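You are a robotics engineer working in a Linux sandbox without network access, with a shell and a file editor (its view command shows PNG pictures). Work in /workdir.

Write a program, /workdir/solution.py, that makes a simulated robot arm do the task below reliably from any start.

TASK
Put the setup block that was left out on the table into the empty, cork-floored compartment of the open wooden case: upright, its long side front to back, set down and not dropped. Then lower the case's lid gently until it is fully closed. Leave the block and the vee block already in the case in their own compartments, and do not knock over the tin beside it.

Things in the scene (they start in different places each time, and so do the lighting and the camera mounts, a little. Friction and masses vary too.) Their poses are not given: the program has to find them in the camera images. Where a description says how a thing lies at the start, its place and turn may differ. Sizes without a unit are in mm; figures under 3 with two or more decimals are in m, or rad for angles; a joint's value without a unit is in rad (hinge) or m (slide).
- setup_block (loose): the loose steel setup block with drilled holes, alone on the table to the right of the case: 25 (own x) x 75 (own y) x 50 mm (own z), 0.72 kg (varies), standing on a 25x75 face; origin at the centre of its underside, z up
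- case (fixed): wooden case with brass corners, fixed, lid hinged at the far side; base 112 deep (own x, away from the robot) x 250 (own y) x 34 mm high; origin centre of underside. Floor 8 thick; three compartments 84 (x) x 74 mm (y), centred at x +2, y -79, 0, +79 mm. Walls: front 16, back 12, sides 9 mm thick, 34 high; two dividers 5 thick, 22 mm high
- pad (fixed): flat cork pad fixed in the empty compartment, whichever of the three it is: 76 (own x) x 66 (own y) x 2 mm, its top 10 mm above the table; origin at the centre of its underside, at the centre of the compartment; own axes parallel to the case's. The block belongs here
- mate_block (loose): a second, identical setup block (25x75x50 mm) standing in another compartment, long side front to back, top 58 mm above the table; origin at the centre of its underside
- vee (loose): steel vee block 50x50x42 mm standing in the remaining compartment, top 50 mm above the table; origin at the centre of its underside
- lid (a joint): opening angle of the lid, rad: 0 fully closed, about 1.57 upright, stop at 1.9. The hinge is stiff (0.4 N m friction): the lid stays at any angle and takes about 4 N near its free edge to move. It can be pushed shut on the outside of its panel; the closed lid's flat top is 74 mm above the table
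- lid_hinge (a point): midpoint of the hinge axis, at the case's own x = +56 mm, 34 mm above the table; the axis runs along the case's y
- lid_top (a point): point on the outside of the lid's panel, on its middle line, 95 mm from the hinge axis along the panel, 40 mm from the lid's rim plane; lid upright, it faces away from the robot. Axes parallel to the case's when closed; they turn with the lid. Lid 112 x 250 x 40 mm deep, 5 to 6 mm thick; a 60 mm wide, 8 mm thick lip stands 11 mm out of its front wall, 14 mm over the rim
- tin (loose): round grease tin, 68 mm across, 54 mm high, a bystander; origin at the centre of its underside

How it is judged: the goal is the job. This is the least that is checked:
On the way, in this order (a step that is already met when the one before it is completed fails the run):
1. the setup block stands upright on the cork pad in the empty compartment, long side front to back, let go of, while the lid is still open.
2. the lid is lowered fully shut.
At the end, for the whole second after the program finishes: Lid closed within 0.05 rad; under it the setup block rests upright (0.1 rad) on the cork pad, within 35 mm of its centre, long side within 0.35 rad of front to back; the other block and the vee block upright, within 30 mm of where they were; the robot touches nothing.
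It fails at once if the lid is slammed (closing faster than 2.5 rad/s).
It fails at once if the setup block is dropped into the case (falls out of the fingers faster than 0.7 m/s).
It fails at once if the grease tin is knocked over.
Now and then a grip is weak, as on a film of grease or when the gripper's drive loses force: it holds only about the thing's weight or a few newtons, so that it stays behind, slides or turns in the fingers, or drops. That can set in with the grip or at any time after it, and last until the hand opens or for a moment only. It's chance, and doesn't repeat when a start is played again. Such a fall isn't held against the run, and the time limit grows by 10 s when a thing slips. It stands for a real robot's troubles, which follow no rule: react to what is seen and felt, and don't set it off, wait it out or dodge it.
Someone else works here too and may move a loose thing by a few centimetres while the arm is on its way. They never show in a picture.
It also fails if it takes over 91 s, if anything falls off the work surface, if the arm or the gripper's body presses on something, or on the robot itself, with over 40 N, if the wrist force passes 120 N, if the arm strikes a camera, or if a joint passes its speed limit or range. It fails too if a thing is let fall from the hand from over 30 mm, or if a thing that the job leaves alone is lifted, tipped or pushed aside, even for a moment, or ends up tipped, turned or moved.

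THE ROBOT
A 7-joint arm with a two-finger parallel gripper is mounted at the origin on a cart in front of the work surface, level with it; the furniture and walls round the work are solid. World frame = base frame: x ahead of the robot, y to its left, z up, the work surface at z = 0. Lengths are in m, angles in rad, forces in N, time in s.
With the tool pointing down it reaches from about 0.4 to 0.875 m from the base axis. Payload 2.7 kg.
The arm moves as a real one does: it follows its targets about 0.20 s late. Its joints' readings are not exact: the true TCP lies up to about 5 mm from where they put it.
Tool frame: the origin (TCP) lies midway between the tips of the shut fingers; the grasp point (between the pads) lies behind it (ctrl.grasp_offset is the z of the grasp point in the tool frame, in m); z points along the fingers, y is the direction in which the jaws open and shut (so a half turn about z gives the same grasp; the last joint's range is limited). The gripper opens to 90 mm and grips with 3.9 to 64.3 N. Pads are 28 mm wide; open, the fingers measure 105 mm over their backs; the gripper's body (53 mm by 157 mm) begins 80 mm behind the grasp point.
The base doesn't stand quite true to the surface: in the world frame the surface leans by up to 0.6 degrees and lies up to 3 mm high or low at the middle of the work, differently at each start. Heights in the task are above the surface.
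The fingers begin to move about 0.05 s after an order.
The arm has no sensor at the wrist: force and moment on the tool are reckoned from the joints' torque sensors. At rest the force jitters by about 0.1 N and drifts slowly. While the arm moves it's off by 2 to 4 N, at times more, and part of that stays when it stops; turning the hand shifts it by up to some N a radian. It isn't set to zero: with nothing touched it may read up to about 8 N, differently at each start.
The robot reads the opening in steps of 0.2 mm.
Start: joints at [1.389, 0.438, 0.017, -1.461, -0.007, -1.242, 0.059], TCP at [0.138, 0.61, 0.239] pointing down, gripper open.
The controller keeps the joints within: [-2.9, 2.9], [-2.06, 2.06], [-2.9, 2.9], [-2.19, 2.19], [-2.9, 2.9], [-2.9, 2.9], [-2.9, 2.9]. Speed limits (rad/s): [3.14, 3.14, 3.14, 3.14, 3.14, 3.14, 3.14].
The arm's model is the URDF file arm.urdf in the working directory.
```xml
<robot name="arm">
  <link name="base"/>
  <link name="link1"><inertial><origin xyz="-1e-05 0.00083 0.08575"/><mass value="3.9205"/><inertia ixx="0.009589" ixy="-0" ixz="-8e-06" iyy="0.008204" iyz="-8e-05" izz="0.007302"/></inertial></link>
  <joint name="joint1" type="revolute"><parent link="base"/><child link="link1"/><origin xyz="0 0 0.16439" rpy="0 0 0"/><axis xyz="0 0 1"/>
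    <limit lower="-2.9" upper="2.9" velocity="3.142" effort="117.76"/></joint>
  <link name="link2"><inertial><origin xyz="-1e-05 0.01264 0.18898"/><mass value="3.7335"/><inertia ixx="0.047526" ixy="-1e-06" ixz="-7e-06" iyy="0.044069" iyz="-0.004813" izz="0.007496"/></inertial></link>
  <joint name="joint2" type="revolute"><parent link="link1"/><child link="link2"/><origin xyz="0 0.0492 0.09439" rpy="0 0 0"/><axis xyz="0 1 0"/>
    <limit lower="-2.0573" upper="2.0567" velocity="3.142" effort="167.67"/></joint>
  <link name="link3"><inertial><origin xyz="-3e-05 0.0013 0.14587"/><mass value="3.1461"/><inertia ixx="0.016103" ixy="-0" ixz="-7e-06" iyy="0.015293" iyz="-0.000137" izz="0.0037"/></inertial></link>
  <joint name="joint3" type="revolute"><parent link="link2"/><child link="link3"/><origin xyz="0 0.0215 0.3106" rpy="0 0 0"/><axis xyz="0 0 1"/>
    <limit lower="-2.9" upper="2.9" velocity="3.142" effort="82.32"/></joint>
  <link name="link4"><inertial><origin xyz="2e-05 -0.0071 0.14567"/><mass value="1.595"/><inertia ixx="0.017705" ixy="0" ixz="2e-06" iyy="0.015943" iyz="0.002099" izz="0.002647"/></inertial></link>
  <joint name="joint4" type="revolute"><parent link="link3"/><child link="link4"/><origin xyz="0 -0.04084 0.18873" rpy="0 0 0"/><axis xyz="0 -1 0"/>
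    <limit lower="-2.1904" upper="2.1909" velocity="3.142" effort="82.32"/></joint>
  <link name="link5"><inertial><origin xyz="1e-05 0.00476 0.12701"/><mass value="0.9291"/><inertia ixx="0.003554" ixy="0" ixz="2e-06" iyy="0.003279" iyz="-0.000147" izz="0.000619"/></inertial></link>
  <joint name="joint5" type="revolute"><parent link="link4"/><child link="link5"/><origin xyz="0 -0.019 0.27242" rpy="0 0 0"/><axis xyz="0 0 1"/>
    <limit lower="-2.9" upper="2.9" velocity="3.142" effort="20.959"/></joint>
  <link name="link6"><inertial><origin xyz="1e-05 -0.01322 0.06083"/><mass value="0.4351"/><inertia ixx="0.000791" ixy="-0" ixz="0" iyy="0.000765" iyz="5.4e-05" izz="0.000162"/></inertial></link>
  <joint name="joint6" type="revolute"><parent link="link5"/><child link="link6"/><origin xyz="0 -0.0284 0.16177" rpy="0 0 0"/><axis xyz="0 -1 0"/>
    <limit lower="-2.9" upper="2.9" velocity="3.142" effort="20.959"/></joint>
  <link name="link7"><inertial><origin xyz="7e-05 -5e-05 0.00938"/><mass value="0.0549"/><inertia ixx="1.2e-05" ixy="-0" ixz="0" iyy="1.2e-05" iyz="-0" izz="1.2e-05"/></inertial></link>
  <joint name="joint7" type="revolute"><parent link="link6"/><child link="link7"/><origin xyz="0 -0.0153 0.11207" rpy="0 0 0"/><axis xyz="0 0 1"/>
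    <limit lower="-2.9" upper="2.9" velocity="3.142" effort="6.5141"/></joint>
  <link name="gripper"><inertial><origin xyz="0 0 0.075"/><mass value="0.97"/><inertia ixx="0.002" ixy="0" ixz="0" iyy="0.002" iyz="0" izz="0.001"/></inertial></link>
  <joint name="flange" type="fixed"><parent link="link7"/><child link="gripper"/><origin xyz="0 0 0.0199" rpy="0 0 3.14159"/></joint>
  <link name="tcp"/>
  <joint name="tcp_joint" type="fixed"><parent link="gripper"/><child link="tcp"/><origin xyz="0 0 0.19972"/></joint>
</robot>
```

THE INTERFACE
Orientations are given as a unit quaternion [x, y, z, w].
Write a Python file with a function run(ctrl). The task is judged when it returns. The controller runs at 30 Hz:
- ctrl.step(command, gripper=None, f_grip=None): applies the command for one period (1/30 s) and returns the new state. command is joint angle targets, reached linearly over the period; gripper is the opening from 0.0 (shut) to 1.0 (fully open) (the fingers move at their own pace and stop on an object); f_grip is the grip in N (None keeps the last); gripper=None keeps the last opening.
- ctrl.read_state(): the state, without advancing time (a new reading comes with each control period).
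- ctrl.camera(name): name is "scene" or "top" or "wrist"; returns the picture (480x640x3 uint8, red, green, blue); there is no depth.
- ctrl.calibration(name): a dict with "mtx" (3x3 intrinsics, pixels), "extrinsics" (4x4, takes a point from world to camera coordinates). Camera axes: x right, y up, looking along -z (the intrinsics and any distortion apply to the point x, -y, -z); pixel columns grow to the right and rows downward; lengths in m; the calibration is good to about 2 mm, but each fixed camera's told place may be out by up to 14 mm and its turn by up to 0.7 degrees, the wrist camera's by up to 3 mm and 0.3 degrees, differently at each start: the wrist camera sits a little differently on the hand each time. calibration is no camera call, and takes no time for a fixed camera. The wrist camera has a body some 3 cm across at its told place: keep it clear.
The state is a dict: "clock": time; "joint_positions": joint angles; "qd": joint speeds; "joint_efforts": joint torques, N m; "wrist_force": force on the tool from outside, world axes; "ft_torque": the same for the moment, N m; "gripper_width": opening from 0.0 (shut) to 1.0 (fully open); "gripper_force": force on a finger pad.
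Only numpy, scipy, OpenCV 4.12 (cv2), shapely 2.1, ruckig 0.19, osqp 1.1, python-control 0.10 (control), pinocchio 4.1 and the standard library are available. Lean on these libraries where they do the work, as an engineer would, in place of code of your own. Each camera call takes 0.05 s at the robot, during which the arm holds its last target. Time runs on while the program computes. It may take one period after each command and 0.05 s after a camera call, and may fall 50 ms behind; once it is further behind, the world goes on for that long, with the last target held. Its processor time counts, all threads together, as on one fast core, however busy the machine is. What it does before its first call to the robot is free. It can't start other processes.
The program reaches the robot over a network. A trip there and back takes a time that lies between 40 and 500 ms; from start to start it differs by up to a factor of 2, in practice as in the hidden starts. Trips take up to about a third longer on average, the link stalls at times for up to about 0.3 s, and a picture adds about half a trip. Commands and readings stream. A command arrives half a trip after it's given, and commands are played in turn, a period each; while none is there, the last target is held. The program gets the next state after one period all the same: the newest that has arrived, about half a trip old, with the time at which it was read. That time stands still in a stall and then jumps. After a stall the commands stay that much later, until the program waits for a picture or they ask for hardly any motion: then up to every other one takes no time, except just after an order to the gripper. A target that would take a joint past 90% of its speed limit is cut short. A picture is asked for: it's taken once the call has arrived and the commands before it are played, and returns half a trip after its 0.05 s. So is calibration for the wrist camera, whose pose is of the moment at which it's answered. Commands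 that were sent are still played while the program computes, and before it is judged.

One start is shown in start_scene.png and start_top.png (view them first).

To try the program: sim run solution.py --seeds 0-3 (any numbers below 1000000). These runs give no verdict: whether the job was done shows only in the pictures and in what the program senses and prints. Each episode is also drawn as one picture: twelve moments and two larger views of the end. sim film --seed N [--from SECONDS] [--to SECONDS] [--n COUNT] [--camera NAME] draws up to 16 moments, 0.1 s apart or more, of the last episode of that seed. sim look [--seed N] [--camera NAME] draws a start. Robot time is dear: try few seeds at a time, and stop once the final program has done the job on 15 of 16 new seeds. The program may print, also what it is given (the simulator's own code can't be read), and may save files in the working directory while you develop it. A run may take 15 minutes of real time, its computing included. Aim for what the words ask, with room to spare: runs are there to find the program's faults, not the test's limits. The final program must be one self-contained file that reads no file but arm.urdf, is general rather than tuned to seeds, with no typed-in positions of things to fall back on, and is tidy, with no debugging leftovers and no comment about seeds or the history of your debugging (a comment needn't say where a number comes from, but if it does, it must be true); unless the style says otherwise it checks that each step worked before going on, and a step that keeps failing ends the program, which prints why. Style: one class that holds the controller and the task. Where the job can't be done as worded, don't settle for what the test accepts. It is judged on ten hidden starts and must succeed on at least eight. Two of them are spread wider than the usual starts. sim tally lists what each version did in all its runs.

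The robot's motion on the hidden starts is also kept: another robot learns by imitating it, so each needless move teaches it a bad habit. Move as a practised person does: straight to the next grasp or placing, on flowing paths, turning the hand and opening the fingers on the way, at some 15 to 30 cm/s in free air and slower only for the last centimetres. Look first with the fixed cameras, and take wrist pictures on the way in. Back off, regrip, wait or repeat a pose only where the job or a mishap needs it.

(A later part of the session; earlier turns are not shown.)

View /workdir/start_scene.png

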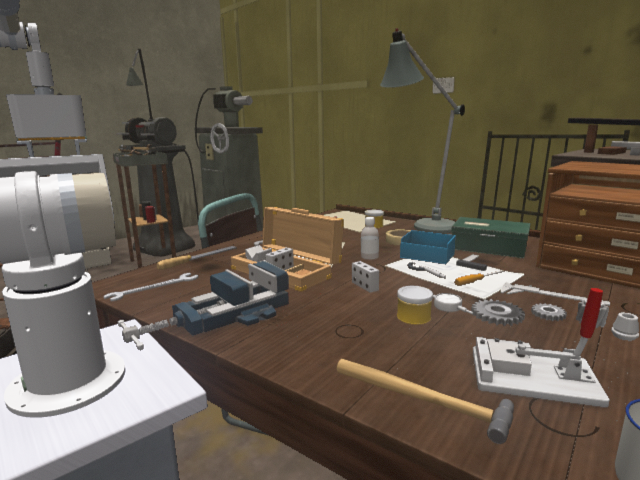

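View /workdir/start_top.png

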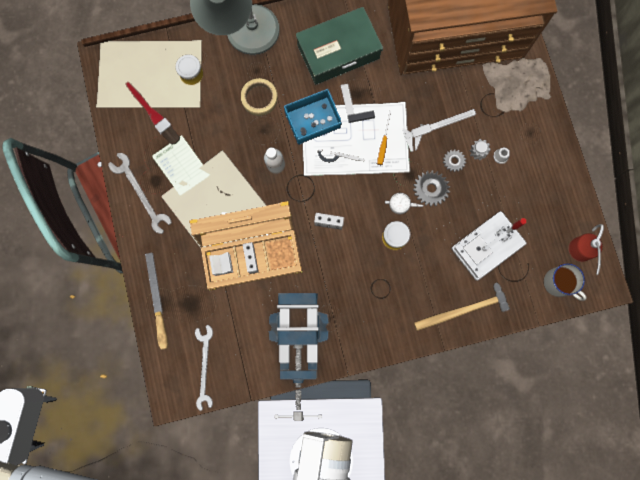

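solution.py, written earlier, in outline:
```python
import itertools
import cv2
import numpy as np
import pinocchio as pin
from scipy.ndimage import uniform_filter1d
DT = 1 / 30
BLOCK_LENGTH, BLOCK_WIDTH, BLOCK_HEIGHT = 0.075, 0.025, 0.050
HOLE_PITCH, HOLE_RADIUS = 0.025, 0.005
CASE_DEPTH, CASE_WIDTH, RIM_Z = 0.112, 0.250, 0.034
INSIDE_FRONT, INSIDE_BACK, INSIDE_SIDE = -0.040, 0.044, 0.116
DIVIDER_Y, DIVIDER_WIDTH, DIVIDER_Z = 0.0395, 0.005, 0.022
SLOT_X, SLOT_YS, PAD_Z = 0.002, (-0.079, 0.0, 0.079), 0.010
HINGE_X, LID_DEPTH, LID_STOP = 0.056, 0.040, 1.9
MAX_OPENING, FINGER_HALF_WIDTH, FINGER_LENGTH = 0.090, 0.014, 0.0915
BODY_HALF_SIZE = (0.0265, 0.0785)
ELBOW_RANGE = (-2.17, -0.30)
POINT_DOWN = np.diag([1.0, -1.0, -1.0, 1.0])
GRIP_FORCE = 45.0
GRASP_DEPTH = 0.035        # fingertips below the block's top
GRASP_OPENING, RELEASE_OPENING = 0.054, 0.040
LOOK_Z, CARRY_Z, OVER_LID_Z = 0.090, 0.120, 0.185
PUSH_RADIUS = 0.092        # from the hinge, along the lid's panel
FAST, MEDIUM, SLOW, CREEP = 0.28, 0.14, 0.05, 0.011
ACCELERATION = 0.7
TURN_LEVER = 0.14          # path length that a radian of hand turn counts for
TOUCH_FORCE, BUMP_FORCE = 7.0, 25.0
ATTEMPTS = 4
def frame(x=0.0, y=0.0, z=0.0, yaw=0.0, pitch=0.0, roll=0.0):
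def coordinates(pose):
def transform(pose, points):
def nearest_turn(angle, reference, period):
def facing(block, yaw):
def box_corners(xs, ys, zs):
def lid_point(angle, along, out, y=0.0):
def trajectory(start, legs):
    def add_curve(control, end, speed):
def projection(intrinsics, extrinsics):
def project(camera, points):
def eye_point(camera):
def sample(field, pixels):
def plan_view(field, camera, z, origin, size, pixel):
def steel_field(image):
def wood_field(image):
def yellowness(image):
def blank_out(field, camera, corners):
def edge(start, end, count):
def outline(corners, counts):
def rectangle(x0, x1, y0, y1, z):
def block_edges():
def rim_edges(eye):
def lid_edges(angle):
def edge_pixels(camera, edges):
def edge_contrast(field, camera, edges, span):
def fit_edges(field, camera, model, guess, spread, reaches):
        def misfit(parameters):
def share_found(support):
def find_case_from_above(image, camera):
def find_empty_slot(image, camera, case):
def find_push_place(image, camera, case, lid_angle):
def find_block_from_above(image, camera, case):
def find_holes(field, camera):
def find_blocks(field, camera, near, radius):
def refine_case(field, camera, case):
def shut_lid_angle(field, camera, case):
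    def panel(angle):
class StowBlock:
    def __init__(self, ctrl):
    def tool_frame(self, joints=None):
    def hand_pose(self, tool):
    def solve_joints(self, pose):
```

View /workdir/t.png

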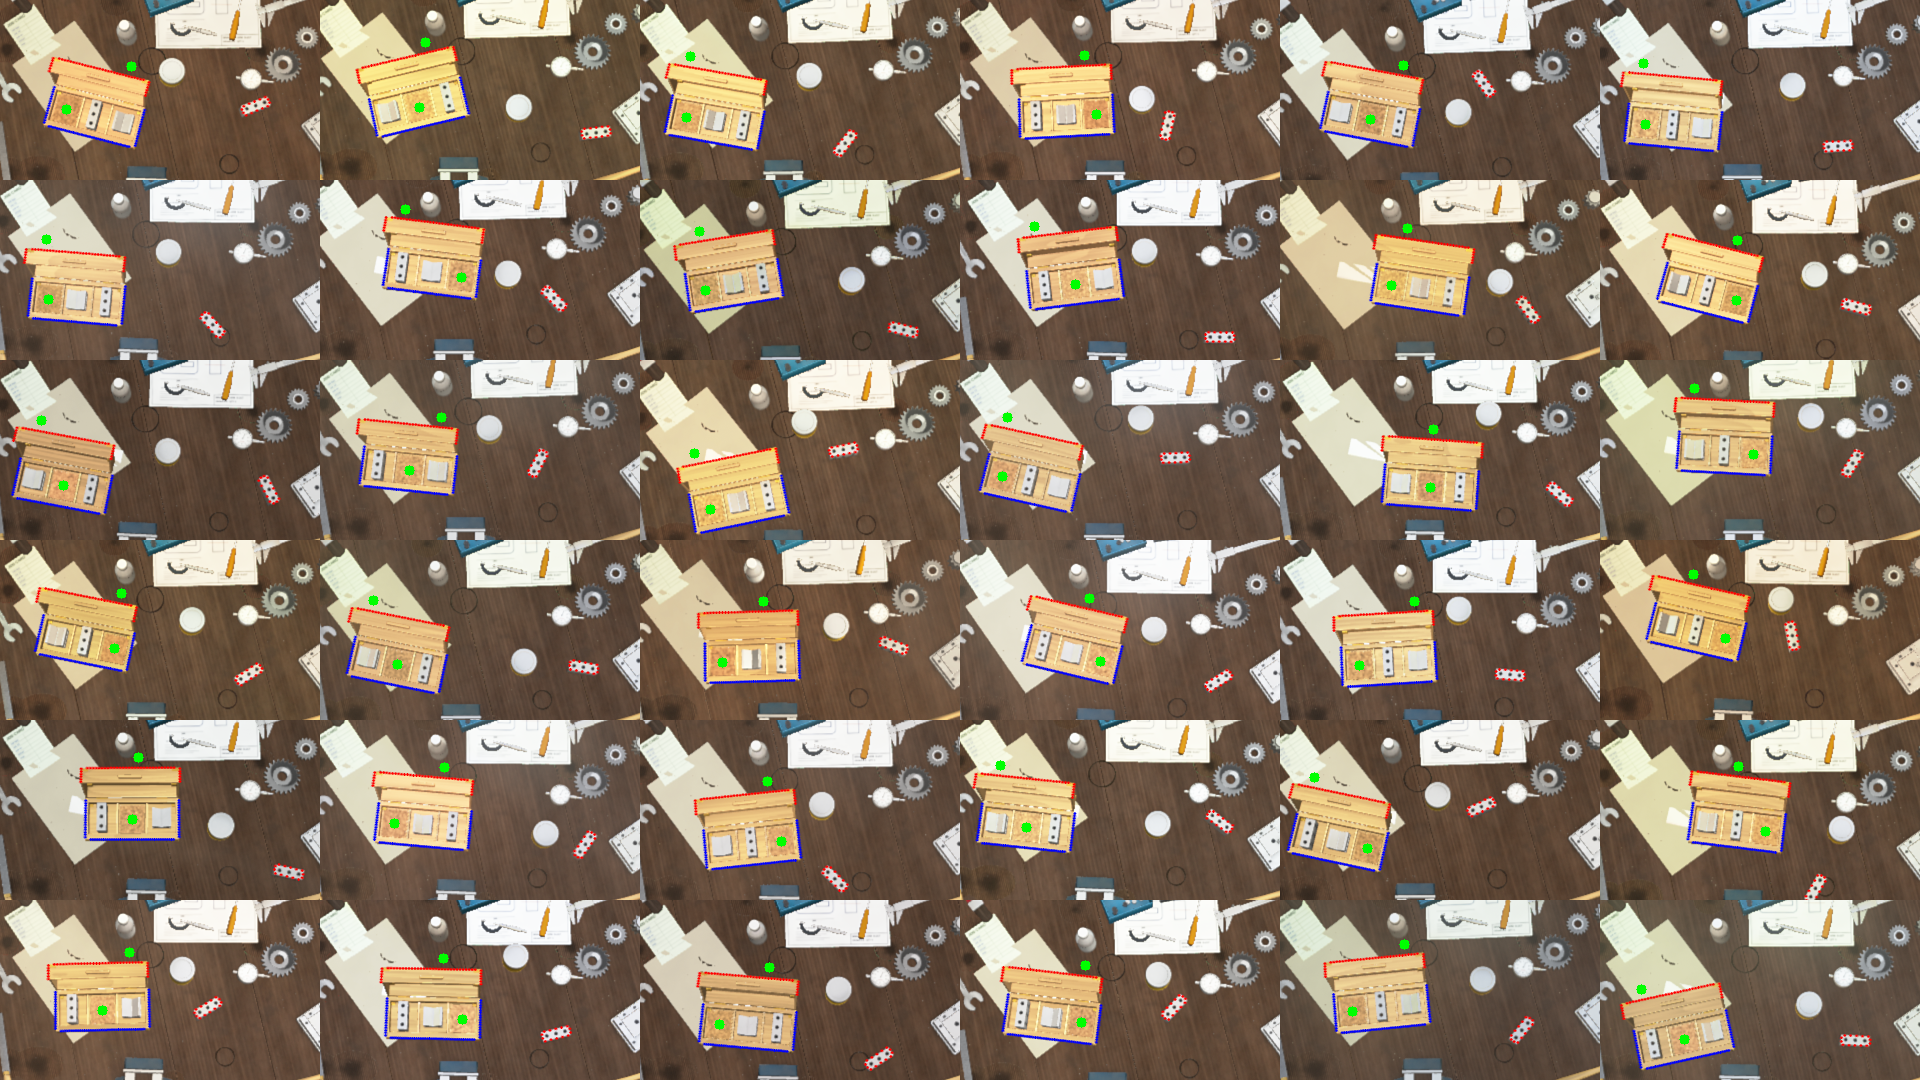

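```bash
cd /workdir; cat > t5.py <<'E'
import pickle,time,solution as S
from solution import *
np.set_printoptions(precision=4,suppress=True,linewidth=160)
def E(L,W,hp,r,h0):
    x,y=L/2,W/2
    turn = -np.linspace(0, 2 * np.pi, 14, endpoint=False)[:, None] - [0, 0.02]
    hole = r * np.stack([np.cos(turn), np.sin(turn), 0 * turn], axis=-1)
    return np.concatenate([outline(rectangle(-x, x, -y, y, 0), (18, 10, 18, 10))] + [hole + [k * hp, 0, h0] for k in (-1, 0, 1)])
out=[]
for n in [5599,5427,5416]:
    pics,log=pickle.load(open(f'data/v0_{n}.pk','rb'))
    cams=[projection(p[1]['mtx'],p[1]['extrinsics']) for p in pics]
    for k in range(3,8):
        f=steel_field(pics[k][0]); f[408:]=np.nan; b=find_blocks(f,cams[k],eye_point(cams[k])-[0,0,.2],.3)[0]; c=coordinates(b)
        p,s=fit_edges(f,cams[k],lambda p:transform(frame(*p[:4]),E(p[4],p[5],.025,p[6],0)),np.r_[c[:4],.075,.025,.005],[.02]*3+[.3]+[.005]*3,(4,2,2,2))
        print(n,k,p,share_found(s))
        if k in(4,7):
            im=cv2.resize(pics[k][0],None,fx=4,fy=4,interpolation=cv2.INTER_NEAREST)
            for q in project(cams[k],transform(b,block_edges())[:,0]): cv2.circle(im,tuple(np.round(q*4+1.5).astype(int)),2,(255,0,0),-1)
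            out.append(im[780:1660,1170:1500,::-1])
cv2.imwrite('t.png',np.hstack(out))
E
python t5.py
```

View /workdir/t.png

```text
5599 3 [ 0.5829 -0.2353  0.0493  1.9294  0.0743  0.0247  0.0048] 1.0
5599 4 [ 0.5827 -0.2346  0.0488  1.93    0.0745  0.0247  0.0048] 1.0
5599 5 [ 0.5826 -0.2347  0.0486  1.93    0.0748  0.0247  0.0048] 1.0
5599 6 [ 0.5829 -0.2347  0.0489  1.9258  0.0747  0.0246  0.0047] 1.0
5599 7 [0.5235 0.1933 0.1538 2.8946 0.0746 0.0245 0.0048] 0.975
5427 3 [ 0.481  -0.3099  0.0479  1.6804  0.0745  0.0247  0.0048] 1.0
5427 4 [ 0.4811 -0.3092  0.0476  1.6805  0.0746  0.0247  0.0048] 1.0
5427 5 [ 0.4809 -0.3091  0.0476  1.6799  0.0748  0.0247  0.0048] 1.0
5427 6 [ 0.4841 -0.3091  0.0477  1.6556  0.0747  0.0246  0.0048] 1.0
5427 7 [ 0.5059  0.1769  0.1527 -2.924   0.0748  0.0246  0.0048] 1.0
5416 3 [ 0.4757 -0.1224  0.0456  2.4606  0.0745  0.0249  0.0047] 1.0
5416 4 [ 0.4759 -0.1223  0.0454  2.4609  0.0747  0.0251  0.0046] 1.0
5416 5 [ 0.476  -0.1219  0.0452  2.461   0.0749  0.0249  0.0046] 1.0
5416 6 [ 0.4761 -0.1218  0.0453  2.4527  0.075   0.0249  0.0046] 1.0
5416 7 [0.5062 0.2402 0.1478 2.9323 0.0747 0.0244 0.0048] 0.9886363636363636
```

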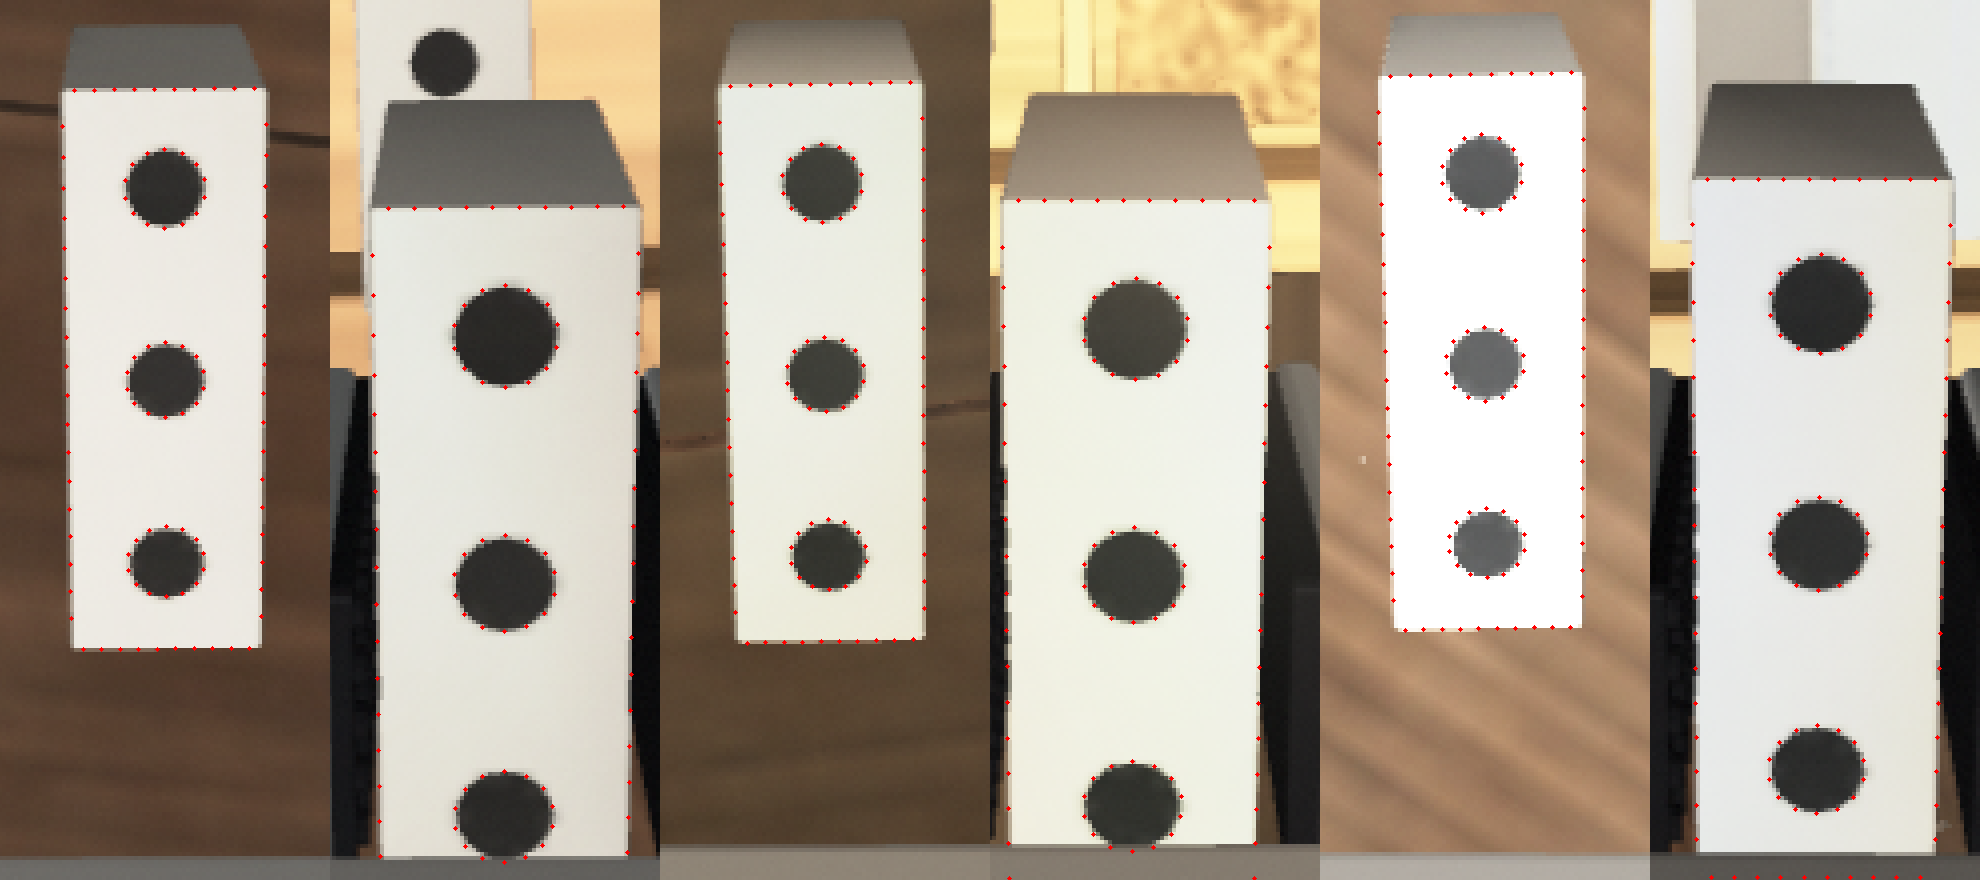

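```bash
cd /workdir; cat > t6.py <<'E'
exec(open('t5.py').read().split('out=[]')[0])
for r,h0,W in[(.00478,0,.025),(.00478,.0005,.025),(.00478,.001,.025),(.00478,.0005,.0248)]:
  print(r,h0,W)
  for n in [5599,5427,5416]:
    pics,log=pickle.load(open(f'data/v0_{n}.pk','rb'))
    cams=[projection(p[1]['mtx'],p[1]['extrinsics']) for p in pics]; o=[]
    for k in range(3,8):
        f=steel_field(pics[k][0]); f[408:]=np.nan; b=find_blocks(f,cams[k],eye_point(cams[k])-[0,0,.2],.3)[0]; c=coordinates(b)
        e=E(.05+W,W,.025,r,h0)
        p,s=fit_edges(f,cams[k],lambda p:transform(frame(*p),e),c,[.02]*3+[.3,.5,.1],(4,2,2,2))
        o.append(p[[2,4]])
    print(np.array(o).T.ravel())
E
python t6.py
```

```text
0.00478 0 0.025
[ 0.0467  0.0463  0.047   0.0468  0.1514 -0.0125 -0.0164 -0.0241 -0.0321 -0.0356]
[ 0.0463  0.046   0.0459  0.0458  0.1505 -0.0025 -0.007  -0.0236 -0.0287 -0.0334]
[ 0.0443  0.0459  0.0446  0.0443  0.1446  0.0008  0.0174 -0.0055 -0.012  -0.0458]
0.00478 0.0005 0.025
[ 0.0462  0.0459  0.0466  0.0463  0.1508 -0.0191 -0.0216 -0.0166 -0.0249 -0.0314]
[ 0.0457  0.0454  0.0455  0.0452  0.1499 -0.0128 -0.0126 -0.0164 -0.023  -0.0281]
[ 0.0437  0.0454  0.0443  0.044   0.1441 -0.0087  0.0115  0.0024 -0.0054 -0.0405]
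0.00478 0.001 0.025
[ 0.0458  0.0453  0.0464  0.0459  0.1504 -0.0264 -0.0302 -0.0117 -0.0212 -0.0265]
[ 0.0453  0.0448  0.0452  0.0447  0.1495 -0.0223 -0.0219 -0.0094 -0.0194 -0.0241]
[ 0.0429  0.0448  0.0441  0.0436  0.1438 -0.02    0.0039  0.0098  0.0009 -0.0384]
0.00478 0.0005 0.0248
[ 0.0478  0.0472  0.0477  0.0473  0.1518 -0.0035 -0.0102 -0.0054 -0.0133 -0.0192]
[ 0.047   0.0467  0.0466  0.0463  0.151  -0.001  -0.0025 -0.0032 -0.011  -0.0155]
[ 0.0451  0.0469  0.0454  0.0451  0.1451  0.0049  0.024   0.0153  0.008  -0.0294]
```

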